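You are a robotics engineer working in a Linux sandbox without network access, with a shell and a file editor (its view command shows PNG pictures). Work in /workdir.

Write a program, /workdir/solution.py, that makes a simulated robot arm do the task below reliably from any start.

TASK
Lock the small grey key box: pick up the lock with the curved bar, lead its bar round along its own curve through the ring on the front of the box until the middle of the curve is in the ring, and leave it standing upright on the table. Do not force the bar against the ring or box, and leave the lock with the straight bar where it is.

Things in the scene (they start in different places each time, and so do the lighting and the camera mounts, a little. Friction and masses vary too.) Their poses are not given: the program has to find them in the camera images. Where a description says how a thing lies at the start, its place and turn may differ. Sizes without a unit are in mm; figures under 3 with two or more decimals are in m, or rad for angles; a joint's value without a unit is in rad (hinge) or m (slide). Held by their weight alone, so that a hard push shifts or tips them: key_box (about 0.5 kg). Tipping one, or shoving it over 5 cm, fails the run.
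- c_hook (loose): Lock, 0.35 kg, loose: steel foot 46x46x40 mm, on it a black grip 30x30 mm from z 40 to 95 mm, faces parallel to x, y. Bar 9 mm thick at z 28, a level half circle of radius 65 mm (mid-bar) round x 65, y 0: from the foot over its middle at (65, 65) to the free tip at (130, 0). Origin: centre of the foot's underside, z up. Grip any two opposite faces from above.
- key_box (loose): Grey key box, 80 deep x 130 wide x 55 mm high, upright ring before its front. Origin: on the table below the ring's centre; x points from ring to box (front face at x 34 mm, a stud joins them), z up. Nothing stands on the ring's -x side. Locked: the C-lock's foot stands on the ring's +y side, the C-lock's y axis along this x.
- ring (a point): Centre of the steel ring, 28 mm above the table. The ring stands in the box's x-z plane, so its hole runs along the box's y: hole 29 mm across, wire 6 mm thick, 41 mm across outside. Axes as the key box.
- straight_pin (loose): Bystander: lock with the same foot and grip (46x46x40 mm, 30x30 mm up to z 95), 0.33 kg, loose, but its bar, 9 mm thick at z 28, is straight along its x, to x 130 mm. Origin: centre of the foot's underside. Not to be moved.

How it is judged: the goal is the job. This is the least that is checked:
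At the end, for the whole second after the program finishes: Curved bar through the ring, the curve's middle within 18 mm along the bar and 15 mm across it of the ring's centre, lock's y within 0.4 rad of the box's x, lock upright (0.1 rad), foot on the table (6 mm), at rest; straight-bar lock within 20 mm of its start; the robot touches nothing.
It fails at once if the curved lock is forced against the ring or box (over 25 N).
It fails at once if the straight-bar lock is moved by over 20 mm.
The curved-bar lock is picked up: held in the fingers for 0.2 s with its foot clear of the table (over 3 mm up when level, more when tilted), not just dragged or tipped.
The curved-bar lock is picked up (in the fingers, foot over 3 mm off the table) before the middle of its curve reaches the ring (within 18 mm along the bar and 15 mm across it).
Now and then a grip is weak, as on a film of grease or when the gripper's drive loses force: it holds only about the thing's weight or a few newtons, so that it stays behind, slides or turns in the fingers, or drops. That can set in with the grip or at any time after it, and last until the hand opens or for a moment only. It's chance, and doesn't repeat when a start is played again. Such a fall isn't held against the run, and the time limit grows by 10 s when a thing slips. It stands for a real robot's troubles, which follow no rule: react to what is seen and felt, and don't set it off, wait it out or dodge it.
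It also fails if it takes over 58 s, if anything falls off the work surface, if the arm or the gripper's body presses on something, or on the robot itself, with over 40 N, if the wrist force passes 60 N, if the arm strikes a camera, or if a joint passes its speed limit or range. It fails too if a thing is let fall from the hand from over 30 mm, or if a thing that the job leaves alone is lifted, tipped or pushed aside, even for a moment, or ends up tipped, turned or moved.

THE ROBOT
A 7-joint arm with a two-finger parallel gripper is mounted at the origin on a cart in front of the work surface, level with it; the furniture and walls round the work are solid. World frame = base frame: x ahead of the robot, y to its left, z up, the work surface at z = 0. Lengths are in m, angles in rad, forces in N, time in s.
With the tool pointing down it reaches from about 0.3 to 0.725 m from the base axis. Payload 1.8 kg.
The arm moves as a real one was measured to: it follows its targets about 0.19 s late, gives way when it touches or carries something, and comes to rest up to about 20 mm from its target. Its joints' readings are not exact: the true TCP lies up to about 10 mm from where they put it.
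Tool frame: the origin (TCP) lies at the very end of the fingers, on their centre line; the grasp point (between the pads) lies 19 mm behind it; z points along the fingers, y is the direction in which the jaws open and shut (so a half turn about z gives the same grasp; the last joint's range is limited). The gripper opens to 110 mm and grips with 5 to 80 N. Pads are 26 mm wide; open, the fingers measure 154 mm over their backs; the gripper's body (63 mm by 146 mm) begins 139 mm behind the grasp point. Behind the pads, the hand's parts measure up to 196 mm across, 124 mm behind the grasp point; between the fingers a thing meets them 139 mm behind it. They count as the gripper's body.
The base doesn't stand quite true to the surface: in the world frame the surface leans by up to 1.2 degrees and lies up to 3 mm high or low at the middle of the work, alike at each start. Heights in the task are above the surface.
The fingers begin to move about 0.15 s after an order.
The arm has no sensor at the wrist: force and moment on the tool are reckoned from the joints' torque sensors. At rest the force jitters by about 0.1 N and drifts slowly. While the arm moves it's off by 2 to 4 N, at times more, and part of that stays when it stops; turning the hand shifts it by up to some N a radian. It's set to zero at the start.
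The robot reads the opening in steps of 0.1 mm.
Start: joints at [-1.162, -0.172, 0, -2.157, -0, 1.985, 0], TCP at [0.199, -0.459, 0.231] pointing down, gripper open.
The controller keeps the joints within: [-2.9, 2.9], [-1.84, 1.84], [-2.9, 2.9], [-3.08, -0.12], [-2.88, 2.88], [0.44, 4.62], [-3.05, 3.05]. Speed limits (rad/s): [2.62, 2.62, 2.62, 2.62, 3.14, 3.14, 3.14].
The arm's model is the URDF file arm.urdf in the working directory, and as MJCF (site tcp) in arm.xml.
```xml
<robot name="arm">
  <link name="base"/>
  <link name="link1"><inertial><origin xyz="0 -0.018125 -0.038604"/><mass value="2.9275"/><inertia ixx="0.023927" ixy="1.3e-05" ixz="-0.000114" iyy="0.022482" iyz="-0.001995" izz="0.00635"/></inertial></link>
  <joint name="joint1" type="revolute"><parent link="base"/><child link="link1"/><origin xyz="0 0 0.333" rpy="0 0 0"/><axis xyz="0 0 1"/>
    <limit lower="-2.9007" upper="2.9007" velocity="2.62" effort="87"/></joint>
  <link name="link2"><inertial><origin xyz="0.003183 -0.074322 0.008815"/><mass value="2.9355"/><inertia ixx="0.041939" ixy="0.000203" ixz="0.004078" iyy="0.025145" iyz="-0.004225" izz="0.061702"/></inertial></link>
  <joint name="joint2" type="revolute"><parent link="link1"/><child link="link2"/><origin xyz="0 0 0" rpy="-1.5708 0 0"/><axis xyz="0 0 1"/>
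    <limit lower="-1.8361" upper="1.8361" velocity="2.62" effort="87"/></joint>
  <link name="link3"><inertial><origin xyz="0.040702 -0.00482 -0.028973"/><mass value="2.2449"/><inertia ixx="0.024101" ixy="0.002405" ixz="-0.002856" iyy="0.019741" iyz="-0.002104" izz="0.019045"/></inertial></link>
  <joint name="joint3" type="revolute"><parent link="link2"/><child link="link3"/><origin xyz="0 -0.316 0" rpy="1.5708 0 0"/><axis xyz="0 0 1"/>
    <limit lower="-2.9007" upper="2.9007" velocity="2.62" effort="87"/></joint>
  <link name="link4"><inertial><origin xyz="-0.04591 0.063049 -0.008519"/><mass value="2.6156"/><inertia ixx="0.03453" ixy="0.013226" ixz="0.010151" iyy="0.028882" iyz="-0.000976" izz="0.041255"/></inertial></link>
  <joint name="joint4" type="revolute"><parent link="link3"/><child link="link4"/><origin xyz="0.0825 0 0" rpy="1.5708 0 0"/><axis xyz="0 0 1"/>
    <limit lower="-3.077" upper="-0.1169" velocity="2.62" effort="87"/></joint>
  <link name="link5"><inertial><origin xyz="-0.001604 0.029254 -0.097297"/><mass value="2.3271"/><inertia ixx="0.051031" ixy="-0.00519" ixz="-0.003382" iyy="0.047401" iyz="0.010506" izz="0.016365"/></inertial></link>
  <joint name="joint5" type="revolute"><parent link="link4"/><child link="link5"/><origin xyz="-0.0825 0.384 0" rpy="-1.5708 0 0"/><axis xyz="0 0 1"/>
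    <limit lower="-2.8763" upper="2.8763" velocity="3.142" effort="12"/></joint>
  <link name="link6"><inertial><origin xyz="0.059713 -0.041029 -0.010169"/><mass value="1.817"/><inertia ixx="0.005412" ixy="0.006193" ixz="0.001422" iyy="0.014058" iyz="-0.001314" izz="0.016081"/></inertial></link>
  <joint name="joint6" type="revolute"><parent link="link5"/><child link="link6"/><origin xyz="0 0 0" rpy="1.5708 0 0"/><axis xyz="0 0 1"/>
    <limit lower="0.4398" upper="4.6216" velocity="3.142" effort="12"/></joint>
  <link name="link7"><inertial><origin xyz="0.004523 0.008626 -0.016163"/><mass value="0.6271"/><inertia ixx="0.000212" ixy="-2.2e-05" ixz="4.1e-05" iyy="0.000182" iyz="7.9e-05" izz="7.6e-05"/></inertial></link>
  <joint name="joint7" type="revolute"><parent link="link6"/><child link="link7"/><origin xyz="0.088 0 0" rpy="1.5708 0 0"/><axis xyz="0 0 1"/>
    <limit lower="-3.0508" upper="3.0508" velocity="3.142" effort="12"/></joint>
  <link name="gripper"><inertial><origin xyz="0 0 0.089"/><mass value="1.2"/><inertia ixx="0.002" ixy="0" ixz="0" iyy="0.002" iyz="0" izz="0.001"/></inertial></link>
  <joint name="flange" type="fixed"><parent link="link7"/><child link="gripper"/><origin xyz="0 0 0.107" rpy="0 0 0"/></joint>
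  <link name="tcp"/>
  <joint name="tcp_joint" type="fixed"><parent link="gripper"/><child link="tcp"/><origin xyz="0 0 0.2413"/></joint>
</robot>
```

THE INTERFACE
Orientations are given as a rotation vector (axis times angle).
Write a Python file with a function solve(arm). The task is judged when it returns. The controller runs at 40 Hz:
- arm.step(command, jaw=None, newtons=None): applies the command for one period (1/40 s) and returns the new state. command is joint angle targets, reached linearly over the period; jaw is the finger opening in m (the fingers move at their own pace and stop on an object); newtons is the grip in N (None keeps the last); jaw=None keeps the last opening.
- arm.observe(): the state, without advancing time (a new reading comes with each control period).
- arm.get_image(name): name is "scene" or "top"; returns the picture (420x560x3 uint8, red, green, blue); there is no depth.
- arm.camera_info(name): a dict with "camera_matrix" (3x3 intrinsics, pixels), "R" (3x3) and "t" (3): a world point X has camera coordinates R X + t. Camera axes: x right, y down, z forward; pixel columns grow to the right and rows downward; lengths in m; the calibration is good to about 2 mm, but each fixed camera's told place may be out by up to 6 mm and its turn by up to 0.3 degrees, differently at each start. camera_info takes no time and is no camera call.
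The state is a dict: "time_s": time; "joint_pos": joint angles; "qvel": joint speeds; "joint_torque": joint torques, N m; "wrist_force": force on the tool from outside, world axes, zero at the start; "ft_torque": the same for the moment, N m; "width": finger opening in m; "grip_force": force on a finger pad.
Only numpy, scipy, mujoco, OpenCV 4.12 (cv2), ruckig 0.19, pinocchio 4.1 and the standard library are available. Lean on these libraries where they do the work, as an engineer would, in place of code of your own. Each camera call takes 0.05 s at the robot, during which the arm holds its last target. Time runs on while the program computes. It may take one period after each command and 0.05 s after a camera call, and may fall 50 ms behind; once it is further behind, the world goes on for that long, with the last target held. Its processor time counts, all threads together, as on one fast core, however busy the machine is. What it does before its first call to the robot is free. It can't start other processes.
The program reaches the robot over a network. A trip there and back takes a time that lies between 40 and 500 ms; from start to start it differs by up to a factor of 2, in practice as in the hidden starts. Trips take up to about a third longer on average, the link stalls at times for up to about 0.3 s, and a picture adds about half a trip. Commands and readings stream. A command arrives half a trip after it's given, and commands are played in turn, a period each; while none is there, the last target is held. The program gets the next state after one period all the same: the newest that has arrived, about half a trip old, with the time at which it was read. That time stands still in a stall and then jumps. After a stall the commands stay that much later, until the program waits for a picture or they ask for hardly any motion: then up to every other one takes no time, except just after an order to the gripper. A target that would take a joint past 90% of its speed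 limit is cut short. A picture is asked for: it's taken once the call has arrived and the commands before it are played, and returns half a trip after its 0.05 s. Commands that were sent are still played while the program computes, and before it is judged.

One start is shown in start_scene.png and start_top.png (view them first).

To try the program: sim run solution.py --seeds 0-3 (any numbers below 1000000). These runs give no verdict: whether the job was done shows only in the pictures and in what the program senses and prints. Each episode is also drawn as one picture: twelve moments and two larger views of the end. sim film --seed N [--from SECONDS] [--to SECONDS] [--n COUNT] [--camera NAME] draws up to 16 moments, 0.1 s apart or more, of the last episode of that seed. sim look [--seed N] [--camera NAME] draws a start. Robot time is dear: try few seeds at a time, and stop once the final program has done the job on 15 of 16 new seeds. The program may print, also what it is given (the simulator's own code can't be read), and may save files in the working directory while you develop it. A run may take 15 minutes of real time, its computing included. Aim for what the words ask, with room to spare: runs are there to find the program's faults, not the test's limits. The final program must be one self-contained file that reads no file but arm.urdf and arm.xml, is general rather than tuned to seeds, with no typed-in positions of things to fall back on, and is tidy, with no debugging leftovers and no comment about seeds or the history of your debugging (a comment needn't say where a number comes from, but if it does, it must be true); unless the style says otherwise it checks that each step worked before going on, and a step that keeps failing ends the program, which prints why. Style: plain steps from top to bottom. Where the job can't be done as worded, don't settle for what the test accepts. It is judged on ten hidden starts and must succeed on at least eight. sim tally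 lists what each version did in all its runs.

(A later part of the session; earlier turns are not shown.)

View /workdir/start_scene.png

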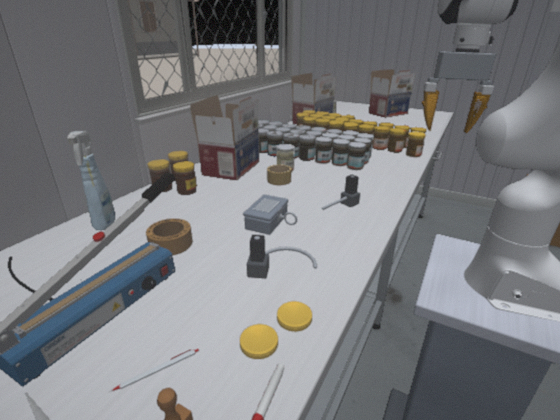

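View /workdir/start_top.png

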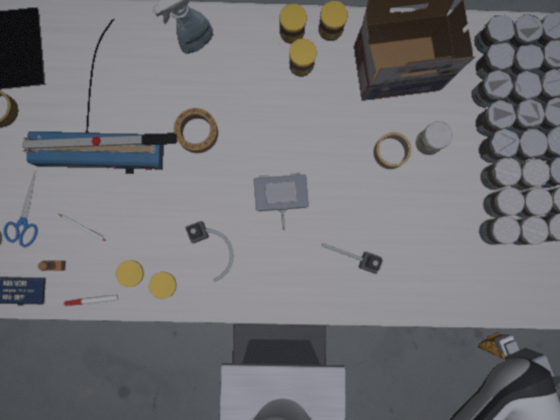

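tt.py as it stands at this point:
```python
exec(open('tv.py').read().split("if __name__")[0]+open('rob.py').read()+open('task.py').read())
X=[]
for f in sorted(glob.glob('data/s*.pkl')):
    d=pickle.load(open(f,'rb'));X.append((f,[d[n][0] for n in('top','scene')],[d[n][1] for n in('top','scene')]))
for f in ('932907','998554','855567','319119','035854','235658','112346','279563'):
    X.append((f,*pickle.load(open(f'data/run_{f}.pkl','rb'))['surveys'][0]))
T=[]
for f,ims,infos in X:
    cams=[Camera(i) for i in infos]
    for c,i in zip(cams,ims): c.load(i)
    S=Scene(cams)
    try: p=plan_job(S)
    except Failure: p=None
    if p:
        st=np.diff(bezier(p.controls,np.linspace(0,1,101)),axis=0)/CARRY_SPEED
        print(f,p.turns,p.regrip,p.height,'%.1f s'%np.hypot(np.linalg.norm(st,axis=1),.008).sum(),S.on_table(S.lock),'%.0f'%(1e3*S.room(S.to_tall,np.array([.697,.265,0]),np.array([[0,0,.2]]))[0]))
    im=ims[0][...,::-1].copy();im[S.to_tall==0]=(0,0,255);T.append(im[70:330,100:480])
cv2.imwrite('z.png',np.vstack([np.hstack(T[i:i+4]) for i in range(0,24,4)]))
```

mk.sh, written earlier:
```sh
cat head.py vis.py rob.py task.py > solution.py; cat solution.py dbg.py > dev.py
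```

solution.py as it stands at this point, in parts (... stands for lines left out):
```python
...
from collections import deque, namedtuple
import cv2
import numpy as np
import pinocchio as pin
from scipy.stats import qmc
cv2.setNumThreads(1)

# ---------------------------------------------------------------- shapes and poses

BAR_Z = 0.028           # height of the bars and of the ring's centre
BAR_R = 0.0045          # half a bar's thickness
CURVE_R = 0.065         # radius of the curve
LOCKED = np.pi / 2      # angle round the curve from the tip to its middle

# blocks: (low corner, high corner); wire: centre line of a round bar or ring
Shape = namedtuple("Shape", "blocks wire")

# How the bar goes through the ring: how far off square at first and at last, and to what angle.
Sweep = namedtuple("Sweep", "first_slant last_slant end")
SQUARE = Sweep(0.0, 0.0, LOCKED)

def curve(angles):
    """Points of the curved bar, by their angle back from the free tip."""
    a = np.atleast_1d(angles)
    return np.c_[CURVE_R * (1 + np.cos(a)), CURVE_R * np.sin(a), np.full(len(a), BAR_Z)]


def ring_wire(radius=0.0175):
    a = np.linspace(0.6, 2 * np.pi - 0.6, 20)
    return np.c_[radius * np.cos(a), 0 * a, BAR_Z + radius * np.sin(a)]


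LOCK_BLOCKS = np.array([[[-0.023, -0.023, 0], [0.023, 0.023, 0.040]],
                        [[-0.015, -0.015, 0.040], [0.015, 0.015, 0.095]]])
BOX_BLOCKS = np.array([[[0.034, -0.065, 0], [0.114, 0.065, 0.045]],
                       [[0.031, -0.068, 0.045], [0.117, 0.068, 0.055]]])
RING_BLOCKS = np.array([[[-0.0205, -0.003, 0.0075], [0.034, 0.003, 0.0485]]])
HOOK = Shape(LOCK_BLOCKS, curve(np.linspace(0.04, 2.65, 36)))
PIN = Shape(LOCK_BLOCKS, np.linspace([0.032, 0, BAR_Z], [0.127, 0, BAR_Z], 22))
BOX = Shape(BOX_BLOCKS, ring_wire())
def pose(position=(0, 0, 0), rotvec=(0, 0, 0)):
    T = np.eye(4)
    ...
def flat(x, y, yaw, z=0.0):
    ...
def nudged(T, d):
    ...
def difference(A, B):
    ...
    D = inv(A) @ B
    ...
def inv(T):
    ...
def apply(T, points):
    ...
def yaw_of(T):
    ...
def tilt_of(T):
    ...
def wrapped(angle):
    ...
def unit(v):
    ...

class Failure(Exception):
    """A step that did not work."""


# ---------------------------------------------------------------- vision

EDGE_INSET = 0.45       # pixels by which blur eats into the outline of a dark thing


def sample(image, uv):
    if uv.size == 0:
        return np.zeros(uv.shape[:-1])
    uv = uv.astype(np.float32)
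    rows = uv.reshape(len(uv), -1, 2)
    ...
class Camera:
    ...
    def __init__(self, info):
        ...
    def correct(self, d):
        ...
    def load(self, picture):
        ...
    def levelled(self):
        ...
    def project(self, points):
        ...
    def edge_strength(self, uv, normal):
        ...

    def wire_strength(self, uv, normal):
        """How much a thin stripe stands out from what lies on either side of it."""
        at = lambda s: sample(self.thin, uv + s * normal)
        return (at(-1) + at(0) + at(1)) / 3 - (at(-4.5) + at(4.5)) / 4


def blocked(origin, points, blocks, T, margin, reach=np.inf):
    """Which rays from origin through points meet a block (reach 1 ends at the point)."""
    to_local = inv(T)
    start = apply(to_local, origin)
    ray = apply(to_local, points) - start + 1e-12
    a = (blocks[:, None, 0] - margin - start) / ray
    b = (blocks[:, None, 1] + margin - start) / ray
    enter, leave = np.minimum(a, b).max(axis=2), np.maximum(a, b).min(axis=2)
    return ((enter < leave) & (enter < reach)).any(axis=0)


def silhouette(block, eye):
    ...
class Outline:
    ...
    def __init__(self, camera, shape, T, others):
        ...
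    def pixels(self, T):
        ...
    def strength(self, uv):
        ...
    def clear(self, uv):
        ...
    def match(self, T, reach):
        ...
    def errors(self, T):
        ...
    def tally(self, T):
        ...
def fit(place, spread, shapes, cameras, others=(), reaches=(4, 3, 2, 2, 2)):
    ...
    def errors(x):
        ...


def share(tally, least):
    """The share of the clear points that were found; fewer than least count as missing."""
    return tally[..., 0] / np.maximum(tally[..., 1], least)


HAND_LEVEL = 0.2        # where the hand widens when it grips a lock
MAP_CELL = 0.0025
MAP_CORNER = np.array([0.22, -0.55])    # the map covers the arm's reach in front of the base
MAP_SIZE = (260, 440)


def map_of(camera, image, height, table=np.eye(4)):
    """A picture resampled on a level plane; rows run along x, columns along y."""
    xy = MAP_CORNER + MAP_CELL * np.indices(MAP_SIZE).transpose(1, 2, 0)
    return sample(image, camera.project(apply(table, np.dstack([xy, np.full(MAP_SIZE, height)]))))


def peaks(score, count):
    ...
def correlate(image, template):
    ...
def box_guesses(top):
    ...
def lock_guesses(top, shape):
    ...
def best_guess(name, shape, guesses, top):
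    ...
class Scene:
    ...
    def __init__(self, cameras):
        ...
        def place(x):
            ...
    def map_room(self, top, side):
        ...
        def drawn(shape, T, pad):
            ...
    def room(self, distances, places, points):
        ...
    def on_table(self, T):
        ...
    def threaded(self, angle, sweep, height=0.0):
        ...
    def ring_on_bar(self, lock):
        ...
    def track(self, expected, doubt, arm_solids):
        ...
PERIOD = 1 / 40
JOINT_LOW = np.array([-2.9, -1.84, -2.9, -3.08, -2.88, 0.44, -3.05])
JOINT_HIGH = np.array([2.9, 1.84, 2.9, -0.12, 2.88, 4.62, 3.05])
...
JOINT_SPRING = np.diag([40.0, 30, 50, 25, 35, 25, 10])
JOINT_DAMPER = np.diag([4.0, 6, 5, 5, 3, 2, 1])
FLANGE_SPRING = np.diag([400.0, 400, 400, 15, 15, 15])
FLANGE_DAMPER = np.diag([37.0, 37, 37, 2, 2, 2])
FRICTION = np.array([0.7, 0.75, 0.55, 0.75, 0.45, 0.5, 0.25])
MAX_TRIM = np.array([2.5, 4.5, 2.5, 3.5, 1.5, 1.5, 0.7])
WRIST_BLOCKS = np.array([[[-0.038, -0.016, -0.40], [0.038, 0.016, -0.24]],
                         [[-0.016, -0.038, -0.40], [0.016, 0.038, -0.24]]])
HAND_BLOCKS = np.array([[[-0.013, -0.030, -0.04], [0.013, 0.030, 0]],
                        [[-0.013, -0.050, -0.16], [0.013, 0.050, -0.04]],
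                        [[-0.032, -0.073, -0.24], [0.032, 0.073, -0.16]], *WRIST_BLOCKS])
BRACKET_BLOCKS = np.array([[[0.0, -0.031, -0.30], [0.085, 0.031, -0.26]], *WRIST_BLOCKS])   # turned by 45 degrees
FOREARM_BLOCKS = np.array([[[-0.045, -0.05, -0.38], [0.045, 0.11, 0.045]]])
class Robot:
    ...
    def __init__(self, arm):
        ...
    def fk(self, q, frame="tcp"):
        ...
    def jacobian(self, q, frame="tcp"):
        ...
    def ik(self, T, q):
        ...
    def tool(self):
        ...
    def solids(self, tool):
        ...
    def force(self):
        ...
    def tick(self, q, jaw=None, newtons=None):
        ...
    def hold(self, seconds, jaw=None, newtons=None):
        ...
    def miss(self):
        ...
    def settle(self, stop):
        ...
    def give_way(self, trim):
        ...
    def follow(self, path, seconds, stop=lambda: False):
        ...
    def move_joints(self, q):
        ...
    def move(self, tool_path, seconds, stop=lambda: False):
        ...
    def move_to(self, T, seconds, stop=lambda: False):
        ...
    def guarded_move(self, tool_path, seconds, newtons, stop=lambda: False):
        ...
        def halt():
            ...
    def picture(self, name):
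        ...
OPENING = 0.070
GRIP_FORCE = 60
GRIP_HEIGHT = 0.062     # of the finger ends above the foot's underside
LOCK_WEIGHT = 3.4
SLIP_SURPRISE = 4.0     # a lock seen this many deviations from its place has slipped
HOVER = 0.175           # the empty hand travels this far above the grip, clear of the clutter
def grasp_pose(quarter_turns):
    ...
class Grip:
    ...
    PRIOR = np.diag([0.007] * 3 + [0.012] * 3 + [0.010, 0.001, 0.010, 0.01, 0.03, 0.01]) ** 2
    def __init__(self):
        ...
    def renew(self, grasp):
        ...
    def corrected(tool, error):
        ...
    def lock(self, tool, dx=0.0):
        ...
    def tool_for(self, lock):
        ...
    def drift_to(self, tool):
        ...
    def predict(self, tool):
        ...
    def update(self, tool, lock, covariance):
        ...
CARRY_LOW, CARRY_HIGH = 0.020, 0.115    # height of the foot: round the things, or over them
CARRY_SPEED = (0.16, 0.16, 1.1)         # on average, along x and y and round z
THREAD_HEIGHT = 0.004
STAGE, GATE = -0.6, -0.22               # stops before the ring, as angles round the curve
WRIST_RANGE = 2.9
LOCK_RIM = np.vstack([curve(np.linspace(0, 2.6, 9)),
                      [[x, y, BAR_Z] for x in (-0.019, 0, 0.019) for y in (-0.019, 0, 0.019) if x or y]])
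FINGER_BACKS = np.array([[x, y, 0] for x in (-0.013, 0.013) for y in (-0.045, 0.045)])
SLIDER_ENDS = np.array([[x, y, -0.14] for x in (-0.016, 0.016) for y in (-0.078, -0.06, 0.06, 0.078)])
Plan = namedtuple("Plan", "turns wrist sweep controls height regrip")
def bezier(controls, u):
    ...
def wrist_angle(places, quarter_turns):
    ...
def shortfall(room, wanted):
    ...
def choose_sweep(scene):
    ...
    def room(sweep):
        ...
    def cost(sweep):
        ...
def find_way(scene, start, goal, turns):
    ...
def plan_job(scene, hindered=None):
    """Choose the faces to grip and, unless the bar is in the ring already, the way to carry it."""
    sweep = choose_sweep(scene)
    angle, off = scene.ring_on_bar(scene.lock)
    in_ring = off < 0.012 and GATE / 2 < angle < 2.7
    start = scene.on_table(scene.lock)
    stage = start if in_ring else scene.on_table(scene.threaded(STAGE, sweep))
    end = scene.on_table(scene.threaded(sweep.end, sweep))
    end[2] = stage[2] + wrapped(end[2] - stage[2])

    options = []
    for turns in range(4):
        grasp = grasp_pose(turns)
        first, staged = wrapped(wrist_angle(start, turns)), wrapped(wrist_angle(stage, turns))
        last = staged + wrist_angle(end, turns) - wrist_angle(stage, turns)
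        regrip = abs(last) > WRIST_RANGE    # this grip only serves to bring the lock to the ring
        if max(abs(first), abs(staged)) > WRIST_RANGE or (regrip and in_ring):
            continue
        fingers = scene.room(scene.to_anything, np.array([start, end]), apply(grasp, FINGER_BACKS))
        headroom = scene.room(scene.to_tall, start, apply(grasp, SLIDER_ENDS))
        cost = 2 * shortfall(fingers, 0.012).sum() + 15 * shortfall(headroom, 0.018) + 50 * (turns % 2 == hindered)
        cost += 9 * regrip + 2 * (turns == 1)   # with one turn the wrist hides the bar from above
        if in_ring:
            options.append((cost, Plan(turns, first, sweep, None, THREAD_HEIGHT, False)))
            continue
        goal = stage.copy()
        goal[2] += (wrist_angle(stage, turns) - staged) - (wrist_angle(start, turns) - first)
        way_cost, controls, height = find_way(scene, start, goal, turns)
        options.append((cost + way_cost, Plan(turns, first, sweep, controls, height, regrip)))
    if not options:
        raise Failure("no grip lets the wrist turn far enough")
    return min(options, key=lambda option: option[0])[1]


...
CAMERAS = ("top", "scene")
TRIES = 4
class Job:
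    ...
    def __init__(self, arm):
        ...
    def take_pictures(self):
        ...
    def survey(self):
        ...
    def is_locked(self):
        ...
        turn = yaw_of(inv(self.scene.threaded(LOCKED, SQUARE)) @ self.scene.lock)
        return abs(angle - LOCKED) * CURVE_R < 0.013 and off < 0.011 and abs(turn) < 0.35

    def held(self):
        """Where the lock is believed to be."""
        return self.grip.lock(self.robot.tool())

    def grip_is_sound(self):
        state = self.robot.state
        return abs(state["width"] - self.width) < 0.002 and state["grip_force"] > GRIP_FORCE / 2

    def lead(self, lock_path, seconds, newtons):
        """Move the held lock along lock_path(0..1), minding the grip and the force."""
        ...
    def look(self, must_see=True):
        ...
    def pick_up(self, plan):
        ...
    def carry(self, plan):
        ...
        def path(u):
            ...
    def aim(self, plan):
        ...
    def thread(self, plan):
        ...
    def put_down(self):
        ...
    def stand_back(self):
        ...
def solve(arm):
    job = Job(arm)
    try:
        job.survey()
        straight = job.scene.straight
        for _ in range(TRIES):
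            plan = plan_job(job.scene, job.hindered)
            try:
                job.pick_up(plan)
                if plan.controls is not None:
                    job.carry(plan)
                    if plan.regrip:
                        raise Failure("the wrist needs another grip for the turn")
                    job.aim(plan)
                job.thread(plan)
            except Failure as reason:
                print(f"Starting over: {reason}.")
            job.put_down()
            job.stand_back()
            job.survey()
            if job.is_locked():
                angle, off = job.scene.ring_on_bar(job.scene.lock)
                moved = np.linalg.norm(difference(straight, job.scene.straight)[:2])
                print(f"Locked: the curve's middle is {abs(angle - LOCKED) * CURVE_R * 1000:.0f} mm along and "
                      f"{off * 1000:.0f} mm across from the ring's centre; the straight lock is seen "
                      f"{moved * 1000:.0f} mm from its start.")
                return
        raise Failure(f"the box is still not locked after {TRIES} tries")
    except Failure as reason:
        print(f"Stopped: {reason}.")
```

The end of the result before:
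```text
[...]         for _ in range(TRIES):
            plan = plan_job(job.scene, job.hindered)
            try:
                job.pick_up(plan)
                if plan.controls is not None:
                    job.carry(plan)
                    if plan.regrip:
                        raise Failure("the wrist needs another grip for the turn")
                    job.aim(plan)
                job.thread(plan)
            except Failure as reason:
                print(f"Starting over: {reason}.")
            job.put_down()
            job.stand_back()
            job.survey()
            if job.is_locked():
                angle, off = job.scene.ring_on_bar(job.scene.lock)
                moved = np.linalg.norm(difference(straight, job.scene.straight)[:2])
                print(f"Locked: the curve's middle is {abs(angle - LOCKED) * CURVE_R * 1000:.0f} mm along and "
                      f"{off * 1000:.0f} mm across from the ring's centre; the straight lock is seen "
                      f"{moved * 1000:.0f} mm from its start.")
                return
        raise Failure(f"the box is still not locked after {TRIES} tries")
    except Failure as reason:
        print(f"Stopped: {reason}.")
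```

```bash
cd /workdir; python - <<'E'
def sub(s,a,b):
    assert a in s,a
    return s.replace(a,b)
s=open('task.py').read()
s=sub(s,"in_ring = off < 0.012 and GATE / 2 < angle < 2.7","in_ring = off < RING_R and GATE - 0.1 < angle < 2.7").replace("in_ring","at_ring")
s=sub(s,"unless the bar is in the ring already","unless the bar is at the ring already")
s=sub(s,"""                    job.aim(plan)
""","""                if not job.tip_is_through():
                    job.aim(plan)
""")
s=sub(s,"    def grip_is_sound(self):","""    def tip_is_through(self):
        return self.scene.ring_on_bar(self.held())[0] > 0.1

    def grip_is_sound(self):""")
open('task.py','w').write(s)
s=open('vis.py').read()
s=sub(s,"LOCKED = np.pi","RING_R = 0.0175         # radius of the ring, mid-wire\nLOCKED = np.pi")
s=sub(s,"def ring_wire(radius=0.0175):","def ring_wire():").replace("np.c_[radius * np.cos(a), 0 * a, BAR_Z + radius * np.sin(a)]","np.c_[RING_R * np.cos(a), 0 * a, BAR_Z + RING_R * np.sin(a)]")
s=sub(s,", margin, reach=np.inf):",", margin):");s=sub(s," (reach 1 ends at the point).",", grown by the margin.");s=sub(s,"((enter < leave) & (enter < reach))","(enter < leave)")
s=sub(s,"height, table=np.eye(4)):","height):");s=sub(s,"apply(table, np.dstack([xy, np.full(MAP_SIZE, height)]))","np.dstack([xy, np.full(MAP_SIZE, height)])")
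l="HAND_LEVEL = 0.2        # where the hand widens when it grips a lock\n"
s=sub(s,l,"")
a=s.index("MAP_CELL = ");b=s.index("def map_of");m=s[a:b];s=s[:a]+s[b:]
s=sub(s,"of a dark thing\n\n\n","of a dark thing\n"+l+m)
s=sub(s,"""        at = lambda s: sample(self.thin, uv + s * normal)
        return (at(-1) + at(0) + at(1)) / 3 - (at(-4.5) + at(4.5)) / 4
""","""        left, *stripe, right = (sample(self.thin, uv + s * normal) for s in (-4.5, -1, 0, 1, 4.5))
        return sum(stripe) / 3 - (left + right) / 4
""")
open('vis.py','w').write(s)
E
sh mk.sh; OMP_NUM_THREADS=1 python tt.py | awk '{printf "%s ", $NF}'; echo; sed -n 355,700p solution.py; sim run solution.py --seeds 1000-1007 | sed 's/(forces smoothed.*limit)//' | grep -v printed:
```

```text
0 0 0 0 0 0 0 0 0 0 0 0 0 0 0 0 0 0 0 0 0 0 0 
    results = []
    for guess in guesses:
        (T,), tally, _ = fit(lambda x: [guess @ flat(*x)], np.array([0.02, 0.02, 0.2]), [shape], [top],
                             reaches=(5, 3, 2))
        results.append((share(tally, np.maximum(0.85 * tally[..., 2], 10)).prod(), T))
    score, T = max(results, key=lambda r: r[0])
    if score < 0.3:
        raise Failure(f"the {name} was not found in the pictures")
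    return T


class Scene:
    """The table, the box and both locks, as seen with the arm out of the way."""

    def __init__(self, cameras):
        top = cameras[0]
        top.correct(np.zeros(8))
        guesses = [best_guess("key box", BOX, box_guesses(top), top),
                   best_guess("curved lock, upright,", HOOK, lock_guesses(top, HOOK), top),
                   best_guess("straight lock", PIN, lock_guesses(top, PIN), top)]
        middle = flat(*np.mean(guesses, axis=0)[:2, 3], 0)

        # The things, the table's height and lean, and both cameras' errors are fitted together.
        def place(x):
            cameras[0].correct(x[12:20])
            cameras[1].correct(x[20:28])
            table = middle @ pose((0, 0, x[9]), (x[10], x[11], 0)) @ inv(middle)
            return [table @ T @ flat(*x[3 * i:3 * i + 3]) for i, T in enumerate(guesses)] + [table]

        spread = np.array([0.02, 0.02, 0.1] * 3 + [0.003, 0.012, 0.012] + ([0.003] * 6 + [0.5] * 2) * 2)
        poses, tally, _ = fit(place, spread, [BOX, HOOK, PIN], cameras, reaches=(7, 6, 4, 3, 2, 2))
        if share(tally.sum(axis=1), 40).min() < 0.6:
            raise Failure("the two cameras do not agree on where the things are")
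        self.box, self.lock, self.straight, self.table = poses
        self.cameras = cameras
        self.map_room(*cameras)

    def map_room(self, top, side):
        """Distances in the top picture: to tall clutter, to all bystanders, and to these or the box."""
        def drawn(shape, T, pad):
            mask = np.zeros(top.grey.shape, np.uint8)
            for low, high in shape.blocks:
                corners = np.where(np.indices((2, 2, 2)).reshape(3, -1).T, high, low)
                cv2.fillConvexPoly(mask, cv2.convexHull(np.int32(top.project(apply(T, corners)).round())), 1)
            cv2.polylines(mask, [np.int32(top.project(apply(T, shape.wire)).round())], False, 1, 3)
            return cv2.dilate(mask, np.ones((2 * pad + 1, 2 * pad + 1))) > 0

        clutter = top.bare < 0.5
        for shape, T in ((HOOK, self.lock), (BOX, self.box), (PIN, self.straight)):
            clutter &= ~drawn(shape, T, 4)
        bystanders = clutter | drawn(PIN, self.straight, 0)

        # Clutter reaches up to the hand where both cameras see the same colour at that level.
        corners = apply(self.table, np.array([[x, y, HAND_LEVEL] for x in (0.4, 0.8) for y in (-0.3, 0.3)]))
        warp = cv2.getPerspectiveTransform(np.float32(side.project(corners)), np.float32(top.project(corners)))
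        from_side = cv2.warpPerspective(side.levelled(), warp, top.grey.shape[::-1])
        alike = np.abs(cv2.blur(from_side - top.levelled(), (3, 3))).max(axis=2) < 0.27
        tall = cv2.morphologyEx(np.uint8(clutter & alike), cv2.MORPH_OPEN, np.ones((5, 5)))
        tall = clutter & (cv2.dilate(tall, np.ones((11, 11))) > 0)

        self.to_tall, self.to_bystanders, self.to_anything = (
            cv2.distanceTransform(np.uint8(~mask), cv2.DIST_L2, 5)
            for mask in (tall, bystanders, bystanders | drawn(BOX, self.box, 0)))

    def room(self, distances, places, points):
        """Distance in m from each of the points to the nearest obstacle, for places (x, y, yaw)."""
        top = self.cameras[0]
        x, y, yaw = places.reshape(-1, 3).T[..., None]
        c, s = np.cos(yaw), np.sin(yaw)
        px, py, pz = points.T
        moved = np.dstack([x + c * px - s * py, y + s * px + c * py, pz + 0 * x])
        pixels = sample(distances, top.project(apply(self.table, moved)))
        return (pixels * (top.centre[2] - pz) / top.K[0, 0]).reshape(places.shape[:-1] + (-1,))

    def on_table(self, T):
        """A pose as (x, y, yaw) on the table."""
        T = inv(self.table) @ T
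        return np.array([T[0, 3], T[1, 3], yaw_of(T)])

    def threaded(self, angle, sweep, height=0.0):
        """The lock's pose with the ring this far round the bar from its tip (below 0: before it)."""
        slant = np.interp(angle, (0, sweep.end), (sweep.first_slant, sweep.last_slant))
        return self.box @ flat(0, 0, slant, height) @ flat(-CURVE_R, 0, -angle) @ flat(-CURVE_R, 0, 0)

    def ring_on_bar(self, lock):
        """How far round the bar from its tip the ring is, and how far off the bar's circle."""
        x, y, z = apply(inv(lock) @ self.box, np.array([0, 0, BAR_Z])) - [CURVE_R, 0, BAR_Z]
        return np.arctan2(y, x), np.hypot(np.hypot(x, y) - CURVE_R, z)

    def track(self, expected, doubt, arm_solids):
        """Fit the held lock near where it is expected, and follow the box should it have moved.

        doubt is the covariance of the expected position.  Returns the lock's pose, its
        covariance and whether it was seen well.
        """
        others = arm_solids + [(PIN.blocks, self.straight)]
        (box,), tally, _ = fit(lambda x: [self.box @ flat(*x)], np.array([0.01, 0.01, 0.1]), [BOX], self.cameras,
                               others + [(HOOK.blocks, expected)], reaches=(5, 3, 2))
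        if share(tally[0, 0], 60) > 0.75 and np.linalg.norm(difference(self.box, box)[:3]) > 0.003:
            self.box = box
        others = others + [(BOX_BLOCKS, self.box), (RING_BLOCKS, self.box)]

        # Search the shifts that the doubt allows, and any way down, which a slip would add.
        shifts = np.mgrid[-8:9, -8:9, -8:4].reshape(3, -1).T * 0.0035
        weight = inv(doubt + 0.002 ** 2 * np.eye(3))
        level = np.maximum(shifts, (-1, -1, 0))
        unlikely = np.minimum(np.sum(shifts @ weight * shifts, axis=1), np.sum(level @ weight * level, axis=1) + 8)
        shifts, score = shifts[unlikely < 40], -0.7 * unlikely[unlikely < 40]
        for camera in self.cameras:
            outline = Outline(camera, HOOK, expected, others)
            moved = camera.project(expected[:3, 3] + shifts) - camera.project(expected[:3, 3])
            trials = outline.pixels(expected)[:, None] + moved
            score += (np.tanh(np.maximum(outline.strength(trials), 0) / 2) * outline.clear(trials)).sum(axis=0)
        guess = pose(shifts[score.argmax()]) @ expected
        (lock,), tally, covariance = fit(lambda x: [nudged(guess, x)], np.array([0.008] * 3 + [0.06] * 3), [HOOK],
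                                         self.cameras, others, reaches=(3, 3, 2, 2))
        return lock, covariance, share(tally.sum(axis=1), 20)[0] > 0.6


# ---------------------------------------------------------------- the arm

PERIOD = 1 / 40
JOINT_LOW = np.array([-2.9, -1.84, -2.9, -3.08, -2.88, 0.44, -3.05])
JOINT_HIGH = np.array([2.9, 1.84, 2.9, -0.12, 2.88, 4.62, 3.05])

# The arm acts like springs and dampers, in the joints and at the flange, with dry friction.
JOINT_SPRING = np.diag([40.0, 30, 50, 25, 35, 25, 10])
JOINT_DAMPER = np.diag([4.0, 6, 5, 5, 3, 2, 1])
FLANGE_SPRING = np.diag([400.0, 400, 400, 15, 15, 15])
FLANGE_DAMPER = np.diag([37.0, 37, 37, 2, 2, 2])
FRICTION = np.array([0.7, 0.75, 0.55, 0.75, 0.45, 0.5, 0.25])
MAX_TRIM = np.array([2.5, 4.5, 2.5, 3.5, 1.5, 1.5, 0.7])

WRIST_BLOCKS = np.array([[[-0.038, -0.016, -0.40], [0.038, 0.016, -0.24]],
                         [[-0.016, -0.038, -0.40], [0.016, 0.038, -0.24]]])
HAND_BLOCKS = np.array([[[-0.013, -0.030, -0.04], [0.013, 0.030, 0]],
                        [[-0.013, -0.050, -0.16], [0.013, 0.050, -0.04]],
                        [[-0.032, -0.073, -0.24], [0.032, 0.073, -0.16]], *WRIST_BLOCKS])
BRACKET_BLOCKS = np.array([[[0.0, -0.031, -0.30], [0.085, 0.031, -0.26]], *WRIST_BLOCKS])   # turned by 45 degrees
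FOREARM_BLOCKS = np.array([[[-0.045, -0.05, -0.38], [0.045, 0.11, 0.045]]])


class Robot:
    """Leads the soft arm along joint paths, making up for its lag, friction and load."""

    def __init__(self, arm):
        self.arm = arm
        self.model = pin.buildModelFromUrdf("arm.urdf")
        self.data = self.model.createData()
        self.state = arm.observe()
        self.q = np.array(self.state["joint_pos"])      # where the arm is meant to be
        self.recent = deque([self.q] * 24, maxlen=24)
        self.forces = deque([self.state["wrist_force"]], maxlen=6)
        self.stalled = 0                                # periods by which the link runs late
        self.error = np.zeros(7)
        self.trim = np.zeros(7)                         # integral torque
        self.sliding = np.zeros(7)                      # direction of the friction to overcome
        self.load = 0.0

    def fk(self, q, frame="tcp"):
        pin.framesForwardKinematics(self.model, self.data, q)
        return self.data.oMf[self.model.getFrameId(frame)].homogeneous.copy()

    def jacobian(self, q, frame="tcp"):
        return pin.computeFrameJacobian(self.model, self.data, q, self.model.getFrameId(frame),
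                                        pin.LOCAL_WORLD_ALIGNED).copy()

    def ik(self, T, q):
        """The joints nearest q that put the tool at T, with joint 3 left as it is."""
        q, free = q.copy(), [0, 1, 3, 4, 5, 6]
        for _ in range(60):
            now = self.fk(q)
            error = np.r_[T[:3, 3] - now[:3, 3], pin.log3(T[:3, :3] @ now[:3, :3].T)]
            if np.abs(error).max() < 1e-5:
                return q
            step = np.linalg.solve(self.jacobian(q)[:, free], error)
            q[free] += step / max(1.0, np.abs(step).max() / 0.3)
        raise Failure("a pose is out of the arm's reach")

    def tool(self):
        return self.fk(self.state["joint_pos"])

    def solids(self, tool):
        """Rough blocks round the hand, at tool, and round the forearm: what they hide from a camera."""
        return [(HAND_BLOCKS, tool), (BRACKET_BLOCKS, tool @ flat(0, 0, np.pi / 4)),
                (FOREARM_BLOCKS, self.fk(self.state["joint_pos"], "link5"))]

    def force(self):
        return np.mean(self.forces, axis=0)

    def tick(self, q, jaw=None, newtons=None):
        """One control period toward q."""
        speed = (q - self.q) / PERIOD
        acceleration = np.clip((speed - (self.q - self.recent[1]) / PERIOD) / PERIOD, -3, 3)
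        J = self.jacobian(q, "gripper")
        spring = JOINT_SPRING + J.T @ FLANGE_SPRING @ J
        damper = JOINT_DAMPER + J.T @ FLANGE_DAMPER @ J
        self.sliding += 0.5 * (np.clip((speed + 3 * self.error) / 0.012, -1, 1) - self.sliding)
        torque = self.trim + FRICTION * self.sliding + damper @ speed + J[2] * self.load
        torque += pin.crba(self.model, self.data, q) @ acceleration
        command = np.clip(q + np.linalg.solve(spring, torque), JOINT_LOW, JOINT_HIGH)
        read_at = self.state["time_s"]
        self.state = self.arm.step(command, jaw, newtons)
        self.q = q
        self.recent.appendleft(q)
        if self.state["time_s"] == read_at:
            self.stalled += 1
            self.error = np.zeros(7)
            return
        self.forces.append(self.state["wrist_force"])
        # The link's delay is unknown, so the reading is compared with the nearest recent target.
        errors = np.array(self.recent)[3:10 + self.stalled] - self.state["joint_pos"]
        self.error = errors[np.linalg.norm(errors, axis=1).argmin()]
        gain = 2.0 / (1 + self.stalled / 6) / (1 + 2 * np.abs(speed).max() ** 2)
        self.trim = np.clip(self.trim + gain * PERIOD * spring @ self.error, -MAX_TRIM, MAX_TRIM)

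    def hold(self, seconds, jaw=None, newtons=None):
        for _ in range(round(seconds / PERIOD)):
            self.tick(self.q, jaw, newtons)

    def miss(self):
        """How far the tool is from its target; a turn counts by what it does 0.1 m away."""
        miss = self.jacobian(self.q) @ (self.q - self.state["joint_pos"])
        return np.linalg.norm(miss[:3]) + 0.1 * np.linalg.norm(miss[3:])

    def settle(self, stop):
        """Wait, for a second at most, until the arm rests at its target. False if stop() broke it off."""
        for waited in range(40):
            if waited >= 8 and self.miss() < 0.0015 and np.abs(self.state["qvel"]).max() < 0.02:
                break
            self.tick(self.q)
            if stop():
                return False
        return True

    def give_way(self, trim):
        """Stop pushing: go back to the trim of free motion and make where the arm is its target."""
        for _ in range(10):
            self.trim = trim
            self.tick(self.q)
        start, here = self.q, np.array(self.state["joint_pos"])
        for u in np.linspace(0, 1, 9)[1:]:
            self.trim = trim
            self.tick(start + u * (here - start))

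    def follow(self, path, seconds, stop=lambda: False):
        """Run smoothly through path(0..1), in joints. False if stop() broke it off."""
        for u in np.linspace(0, 1, round(seconds / PERIOD) + 1)[1:]:
            q = path(u - np.sin(2 * np.pi * u) / (2 * np.pi))
            if (q < JOINT_LOW).any() or (q > JOINT_HIGH).any():
                raise Failure("the path leaves the joints' range")
            self.tick(q)
            if stop():
                return False
        return True

    def move_joints(self, q):
        start = self.q
        seconds = max(1.0, 1.2 * np.abs(q - start)[:6].max() + 0.6, 0.9 * abs(q - start)[6] + 0.3)
        self.follow(lambda u: start + u * (q - start), seconds)

    def move(self, tool_path, seconds, stop=lambda: False):
        """Follow tool_path(0..1), blending out any gap between its start and the present target."""
        gap = difference(tool_path(0), self.fk(self.q))
        return self.follow(lambda u: self.ik(nudged(tool_path(u), (1 - u) * gap), self.q), seconds, stop)

    def move_to(self, T, seconds, stop=lambda: False):
        return self.move(lambda u: T, seconds, stop)

    def guarded_move(self, tool_path, seconds, newtons, stop=lambda: False):
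        """Move and settle. False, with the arm giving way, on stop() or if something holds it back."""
        before, trim = self.force(), self.trim

        def halt():
            return stop() or np.linalg.norm(self.force() - before) > newtons

        if self.move(tool_path, seconds, halt) and self.settle(halt) and self.miss() < 0.007:
            return True
        self.give_way(trim)
        return False

    def picture(self, name):
        picture = self.arm.get_image(name)
        self.state, self.stalled = self.arm.observe(), 0
        return picture


# ---------------------------------------------------------------- the lock in the hand

OPENING = 0.070
GRIP_FORCE = 60
GRIP_HEIGHT = 0.062     # of the finger ends above the foot's underside
LOCK_WEIGHT = 3.4
SLIP_SURPRISE = 4.0     # a lock seen this many deviations from its place has slipped
HOVER = 0.175           # the empty hand travels this far above the grip, clear of the clutter


def grasp_pose(quarter_turns):
    """The tool's pose in the lock's frame."""
    return flat(0, 0, quarter_turns * np.pi / 2, GRIP_HEIGHT) @ pose(rotvec=(np.pi, 0, 0))


class Grip:
    """Kalman filter for where the lock is, given where the joint readings put the tool.

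    x[:6] is the readings' error, in world axes; x[6:] is how the lock sits in the fingers,
    in tool axes.  The two part as the hand turns.
    """

    # The pads centre the lock between them, but not along or across them.
    PRIOR = np.diag([0.007] * 3 + [0.012] * 3 + [0.010, 0.001, 0.010, 0.01, 0.03, 0.01]) ** 2

    def __init__(self):
        self.x, self.P = np.zeros(12), self.PRIOR.copy()
        self.grasp = np.eye(4)
        self.last_tool = None

    def renew(self, grasp):
        """A new grip: all that is kept is the readings' level error, to aim the fingers by."""
        level = self.P[:2, :2] + 0.003 ** 2 * np.eye(2)
        self.x[2:], self.P = 0, self.PRIOR.copy()
        self.P[:2, :2] = level
        self.grasp, self.last_tool = grasp, None

    @staticmethod
    def corrected(tool, error):
        return pose(tool[:3, 3] + error[:3], error[3:6]) @ pose(-tool[:3, 3]) @ tool

    def lock(self, tool, dx=0.0):
        x = self.x + dx
        return nudged(self.corrected(tool, x), x[6:]) @ inv(self.grasp)

    def tool_for(self, lock):
        return self.corrected(lock @ self.grasp @ inv(nudged(np.eye(4), self.x[6:])), -self.x)

    def drift_to(self, tool):
        """The readings' error changes as the arm moves."""
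        way = 0 if self.last_tool is None else np.linalg.norm(tool[:3, 3] - self.last_tool[:3, 3])
        self.last_tool = tool
        self.P += np.diag([0.0006 + 0.02 * way] * 3 + [0.001 + 0.02 * way] * 3 + [0.0003] * 3 + [0.002] * 3) ** 2

    def predict(self, tool):
        """The lock's pose, how it depends on x, and its covariance in its own axes."""
        expected = self.lock(tool)
        H = np.array([difference(expected, self.lock(tool, d)) / 1e-5 for d in 1e-5 * np.eye(12)]).T
        return expected, H, H @ self.P @ H.T
seed 1000: ran (30.82 s, 1.48 s of it while the program computed)
  peaks : {'wrist_N': 4.93, 'joint_speed': 0.65}
    Locked: the curve's middle is 1 mm along and 1 mm across from the ring's centre; the straight lock is seen 1 mm from its start.
seed 1001: ran (32.12 s, 1.64 s of it while the program computed)
  peaks : {'wrist_N': 4.24, 'joint_speed': 0.63}
    Locked: the curve's middle is 3 mm along and 1 mm across from the ring's centre; the straight lock is seen 1 mm from its start.
seed 1002: ran (29.85 s, 1.39 s of it while the program computed)
  peaks : {'wrist_N': 4.92, 'joint_speed': 0.48}
    Locked: the curve's middle is 1 mm along and 0 mm across from the ring's centre; the straight lock is seen 1 mm from its start.
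seed 1003: ran (31.42 s, 1.43 s of it while the program computed)
  peaks : {'wrist_N': 4.66, 'joint_speed': 0.62}
    Locked: the curve's middle is 2 mm along and 0 mm across from the ring's centre; the straight lock is seen 1 mm from its start.
seed 1004: ran (32.69 s, 1.56 s of it while the program computed)
  peaks : {'wrist_N': 4.32, 'joint_speed': 0.65}
    Locked: the curve's middle is 1 mm along and 1 mm across from the ring's centre; the straight lock is seen 1 mm from its start.
seed 1005: ran (33.96 s, 1.6 s of it while the program computed)
  peaks : {'wrist_N': 4.0, 'joint_speed': 0.65}
    Locked: the curve's middle is 1 mm along and 1 mm across from the ring's centre; the straight lock is seen 2 mm from its start.
seed 1006: ran (31.94 s, 1.5 s of it while the program computed)
  peaks : {'wrist_N': 4.59, 'joint_speed': 0.63}
    Locked: the curve's middle is 1 mm along and 1 mm across from the ring's centre; the straight lock is seen 3 mm from its start.
seed 1007: ran (30.23 s, 1.6 s of it while the program computed)
  peaks : {'wrist_N': 4.97, 'joint_speed': 0.52}
    Locked: the curve's middle is 0 mm along and 0 mm across from the ring's centre; the straight lock is seen 2 mm from its start.
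seed 1000 drawn, picture: /workdir/pics/film_48_1000.png
seed 1001 drawn, picture: /workdir/pics/film_48_1001.png
seed 1002 drawn, picture: /workdir/pics/film_48_1002.png
seed 1003 drawn, picture: /workdir/pics/film_48_1003.png
seed 1004 drawn, picture: /workdir/pics/film_48_1004.png
seed 1005 drawn, picture: /workdir/pics/film_48_1005.png
seed 1006 drawn, picture: /workdir/pics/film_48_1006.png
seed 1007 drawn, picture: /workdir/pics/film_48_1007.png
8 run
```

```bash
cd /workdir; sim run solution.py --seeds 1008-1015 | sed 's/(forces smoothed.*limit)//' | grep -v -e printed: -e drawn; python - <<'E'
import cv2,glob,numpy as np
T=[];U=[]
for s in range(1000,1016):
    im=cv2.imread(glob.glob(f'pics/film_*_{s}.png')[0]);T.append(cv2.resize(im[675+110:675+340,150:450],None,fx=1.5,fy=1.5));U.append(cv2.resize(im[675+170:675+300,600+210:600+390],None,fx=2.5,fy=2.5))
for n,X in(('z.png',T),('z2.png',U)): cv2.imwrite(n,np.vstack([np.hstack(X[i:i+4]) for i in range(0,16,4)]))
E
sim tally
```

View /workdir/z.png

View /workdir/z2.png

```text
seed 1008: ran (31.91 s, 1.38 s of it while the program computed)
  peaks : {'wrist_N': 4.6, 'joint_speed': 0.63}
    Locked: the curve's middle is 2 mm along and 2 mm across from the ring's centre; the straight lock is seen 2 mm from its start.
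seed 1009: ran (31.27 s, 1.46 s of it while the program computed)
  peaks : {'wrist_N': 5.15, 'joint_speed': 0.48}
    Locked: the curve's middle is 2 mm along and 1 mm across from the ring's centre; the straight lock is seen 2 mm from its start.
seed 1010: ran (31.01 s, 1.49 s of it while the program computed)
  peaks : {'wrist_N': 4.86, 'joint_speed': 0.64}
    Locked: the curve's middle is 9 mm along and 2 mm across from the ring's centre; the straight lock is seen 1 mm from its start.
seed 1011: ran (30.32 s, 1.52 s of it while the program computed)
  peaks : {'wrist_N': 4.31, 'joint_speed': 0.55}
    Locked: the curve's middle is 2 mm along and 2 mm across from the ring's centre; the straight lock is seen 1 mm from its start.
seed 1012: ran (31.48 s, 1.73 s of it while the program computed)
  peaks : {'wrist_N': 4.27, 'joint_speed': 0.64}
    Locked: the curve's middle is 1 mm along and 1 mm across from the ring's centre; the straight lock is seen 2 mm from its start.
seed 1013: ran (30.22 s, 1.75 s of it while the program computed)
  peaks : {'wrist_N': 5.15, 'joint_speed': 0.64}
    Locked: the curve's middle is 3 mm along and 1 mm across from the ring's centre; the straight lock is seen 1 mm from its start.
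seed 1014: ran (31.05 s, 1.73 s of it while the program computed)
  peaks : {'wrist_N': 4.07, 'joint_speed': 0.5}
    Locked: the curve's middle is 1 mm along and 1 mm across from the ring's centre; the straight lock is seen 1 mm from its start.
seed 1015: ran (32.8 s, 1.46 s of it while the program computed)
  peaks : {'wrist_N': 4.61, 'joint_speed': 0.59}
    Locked: the curve's middle is 2 mm along and 1 mm across from the ring's centre; the straight lock is seen 1 mm from its start.
8 run
version 1, cap.py: 2 runs, on seeds 0-1; peak wrist force 0 N, highest fall 0 mm, largest shift of a thing to be left alone 0 mm
version 2, cap.py: 14 runs, on seeds 2-7,9,11,13-15,17,20,23; peak wrist force 0 N, highest fall 0 mm, largest shift of a thing to be left alone 0 mm
version 3, exp.py: 1 runs, on seeds 5; peak wrist force 6 N, highest fall 0 mm, largest shift of a thing to be left alone 0 mm
version 4, dev.py: 1 runs, on seeds 5; peak wrist force 8 N, highest fall 0 mm, largest shift of a thing to be left alone 0 mm
version 5, dev.py: 4 runs, on seeds 7,14,17,20; peak wrist force 9 N, highest fall 0 mm, largest shift of a thing to be left alone 0 mm
version 6, dev.py: 5 runs, on seeds 65,77,114,120,171; peak wrist force 18 N, highest fall 0 mm, largest shift of a thing to be left alone 0 mm
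version 7, dev.py: 4 runs, on seeds 49,65,120,172; peak wrist force 26 N, highest fall 0 mm, largest shift of a thing to be left alone 0 mm
version 8, dev.py: 7 runs, on seeds 172,300-305; peak wrist force 6 N, highest fall 0 mm, largest shift of a thing to be left alone 0 mm
version 9, i1.py: 1 runs, on seeds 306; peak wrist force 4 N, highest fall 6 mm, largest shift of a thing to be left alone 0 mm
version 10, i2.py: 1 runs, on seeds 307; peak wrist force 4 N, highest fall 0 mm, largest shift of a thing to be left alone 0 mm
version 11, solution.py as it stands: 16 runs, on seeds 1000-1015; peak wrist force 5 N, highest fall 0 mm, largest shift of a thing to be left alone 0 mm
```

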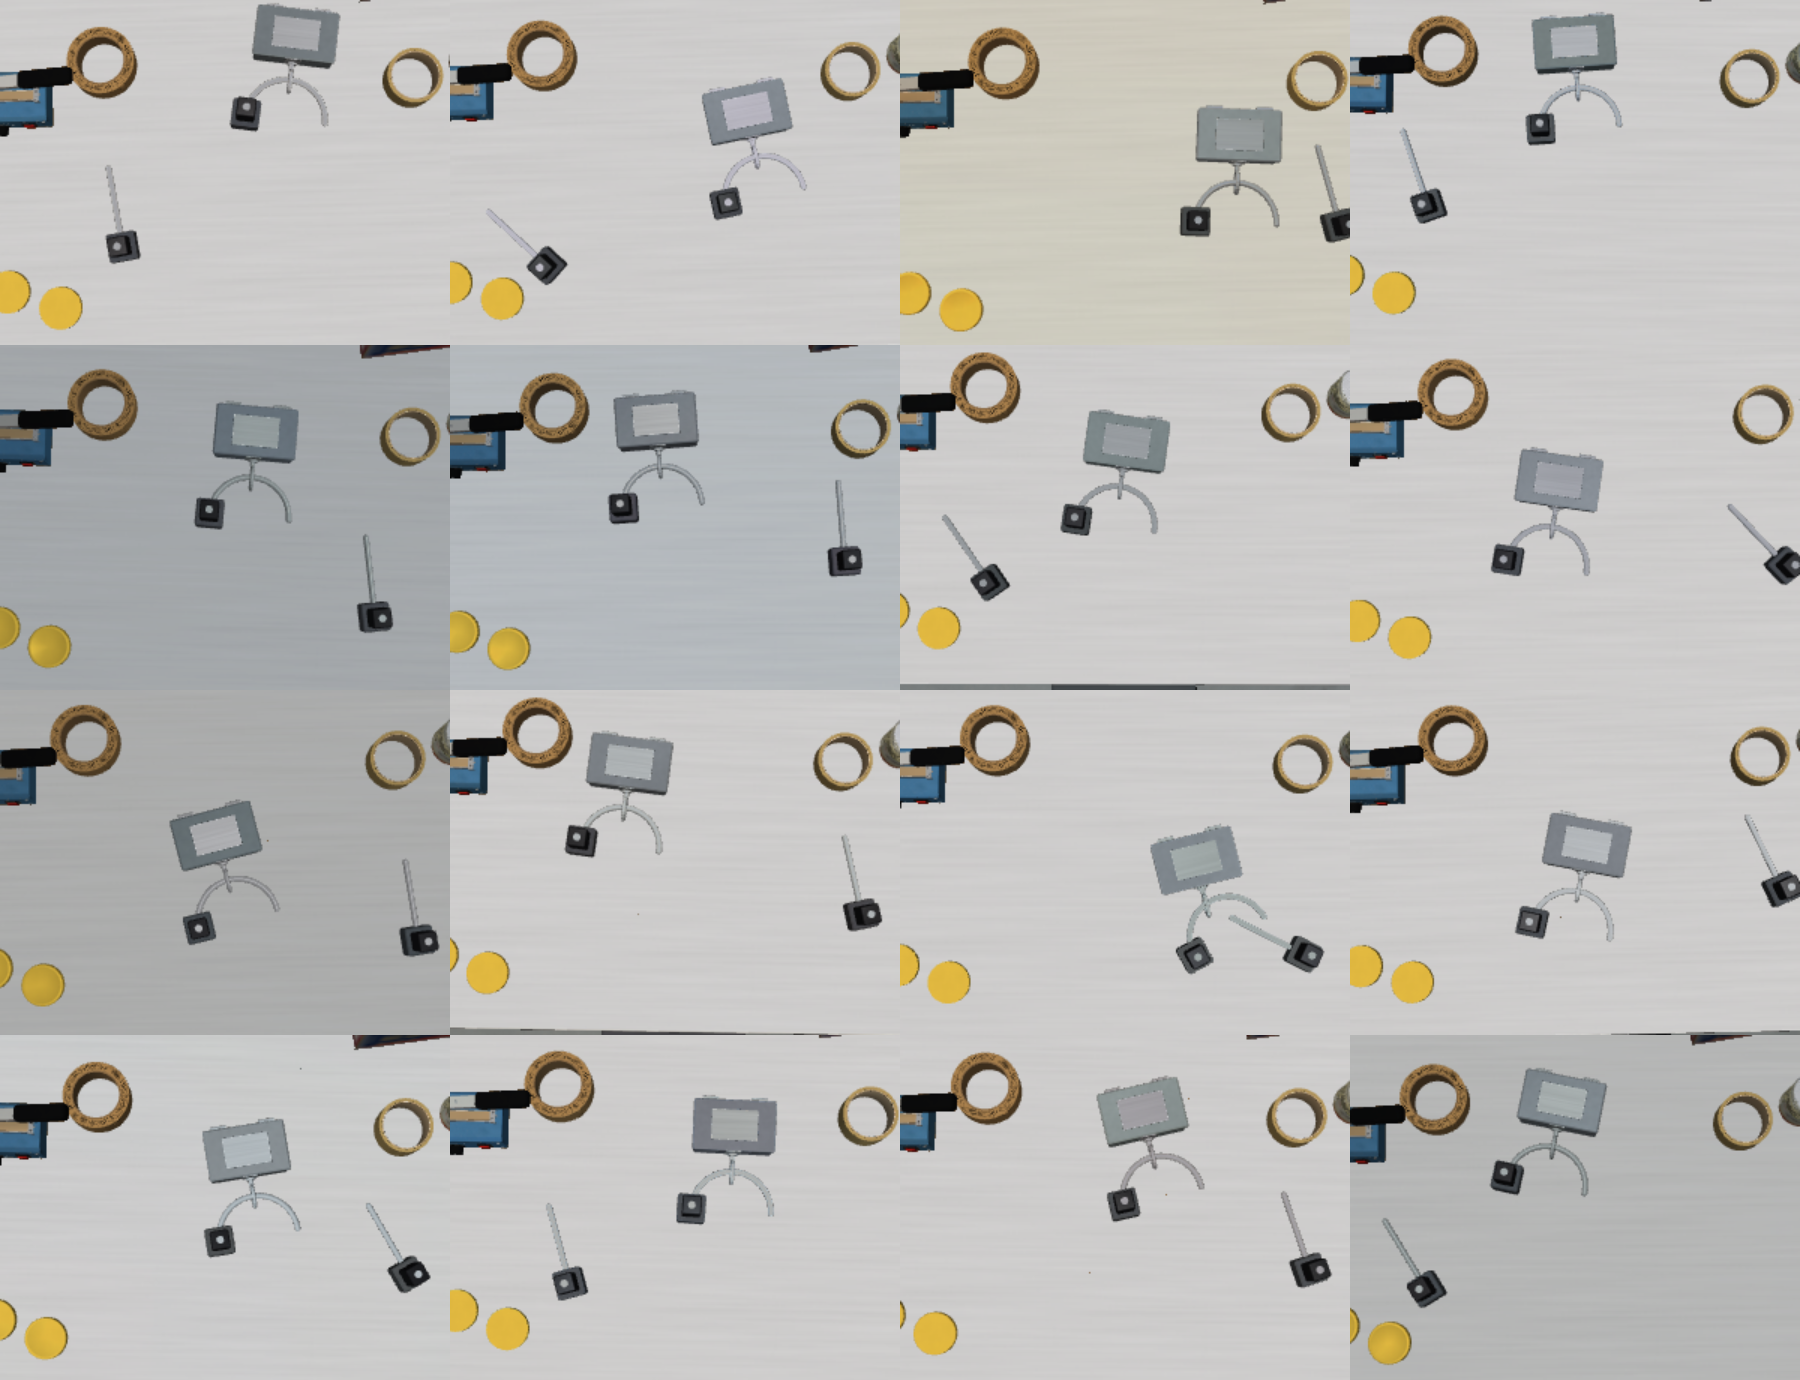

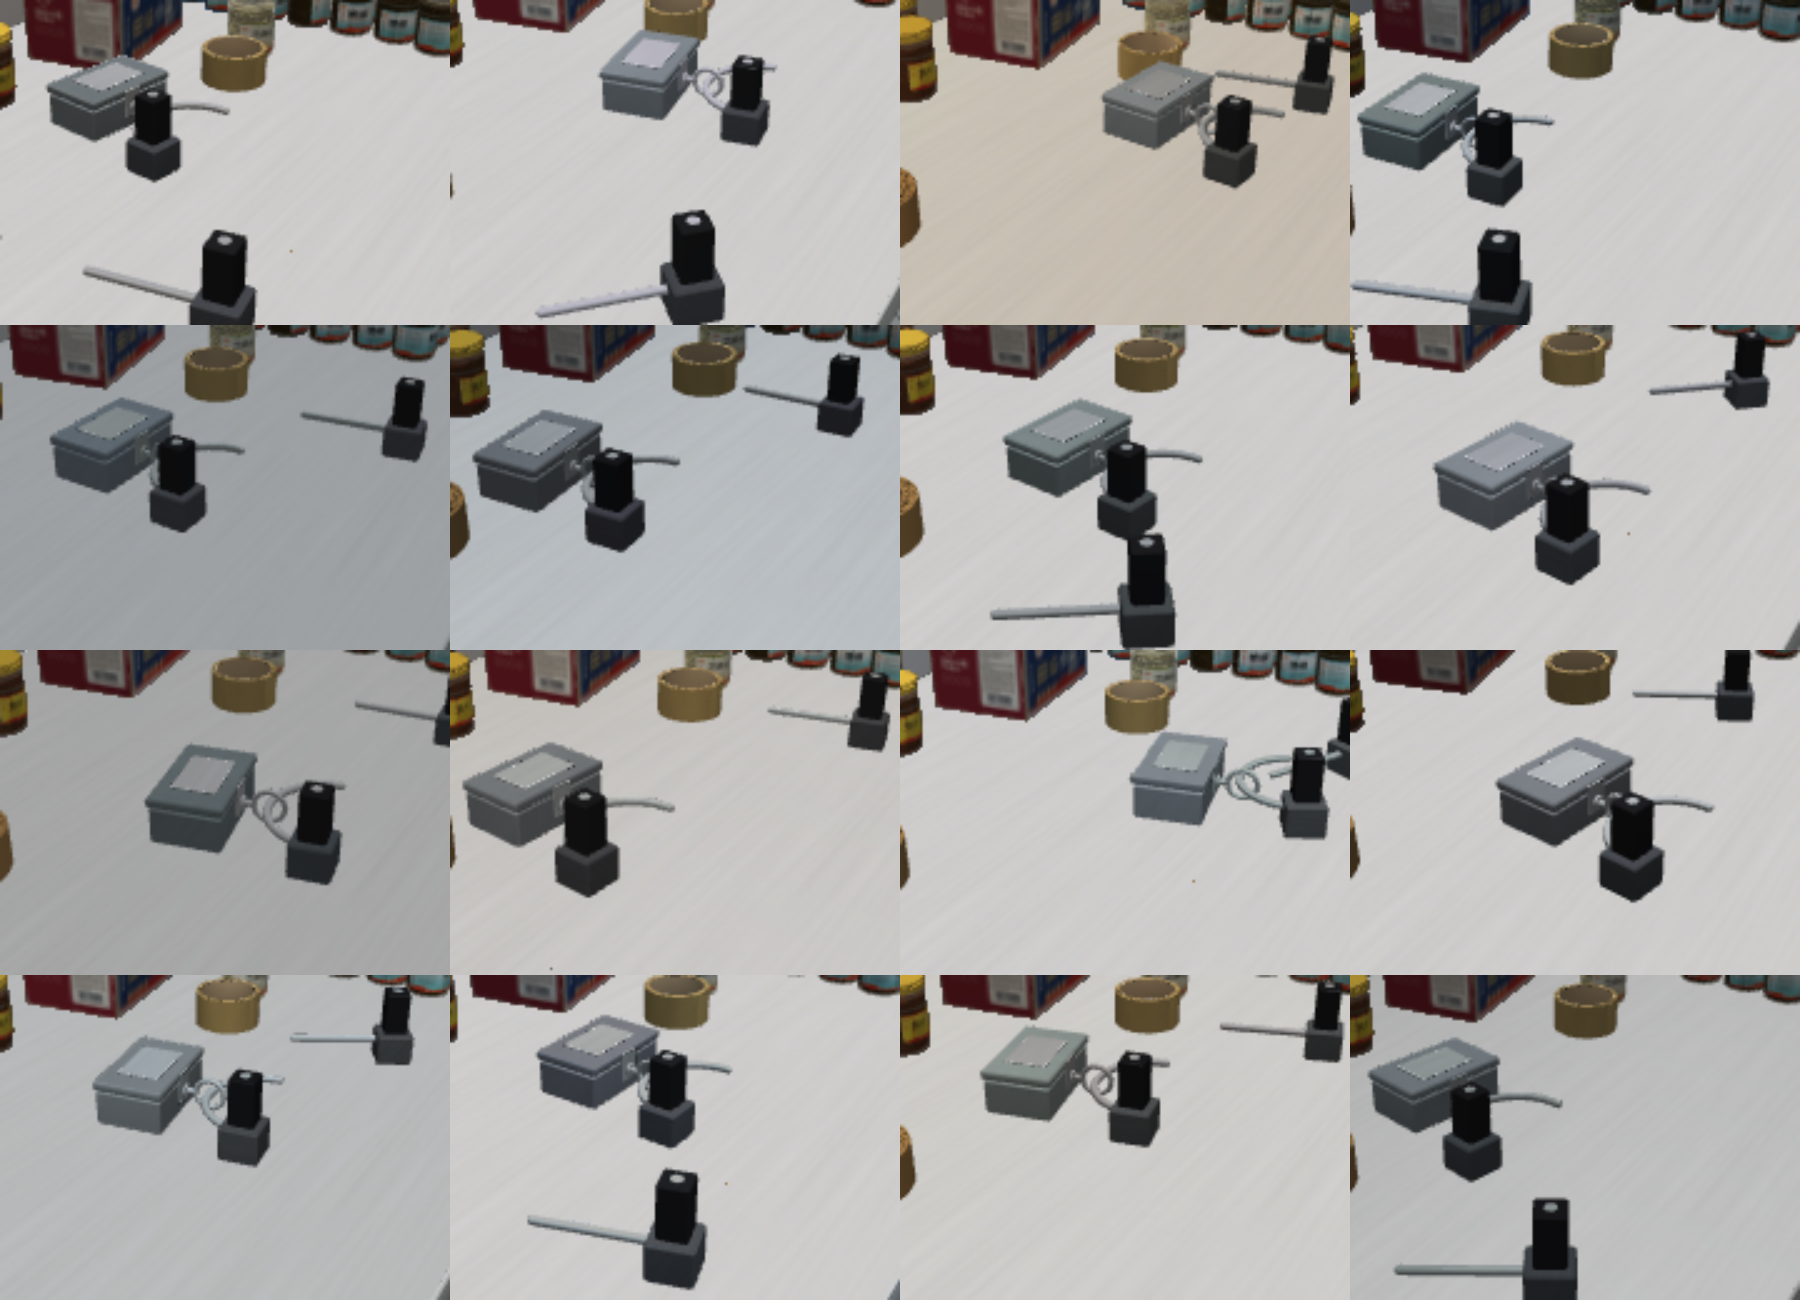

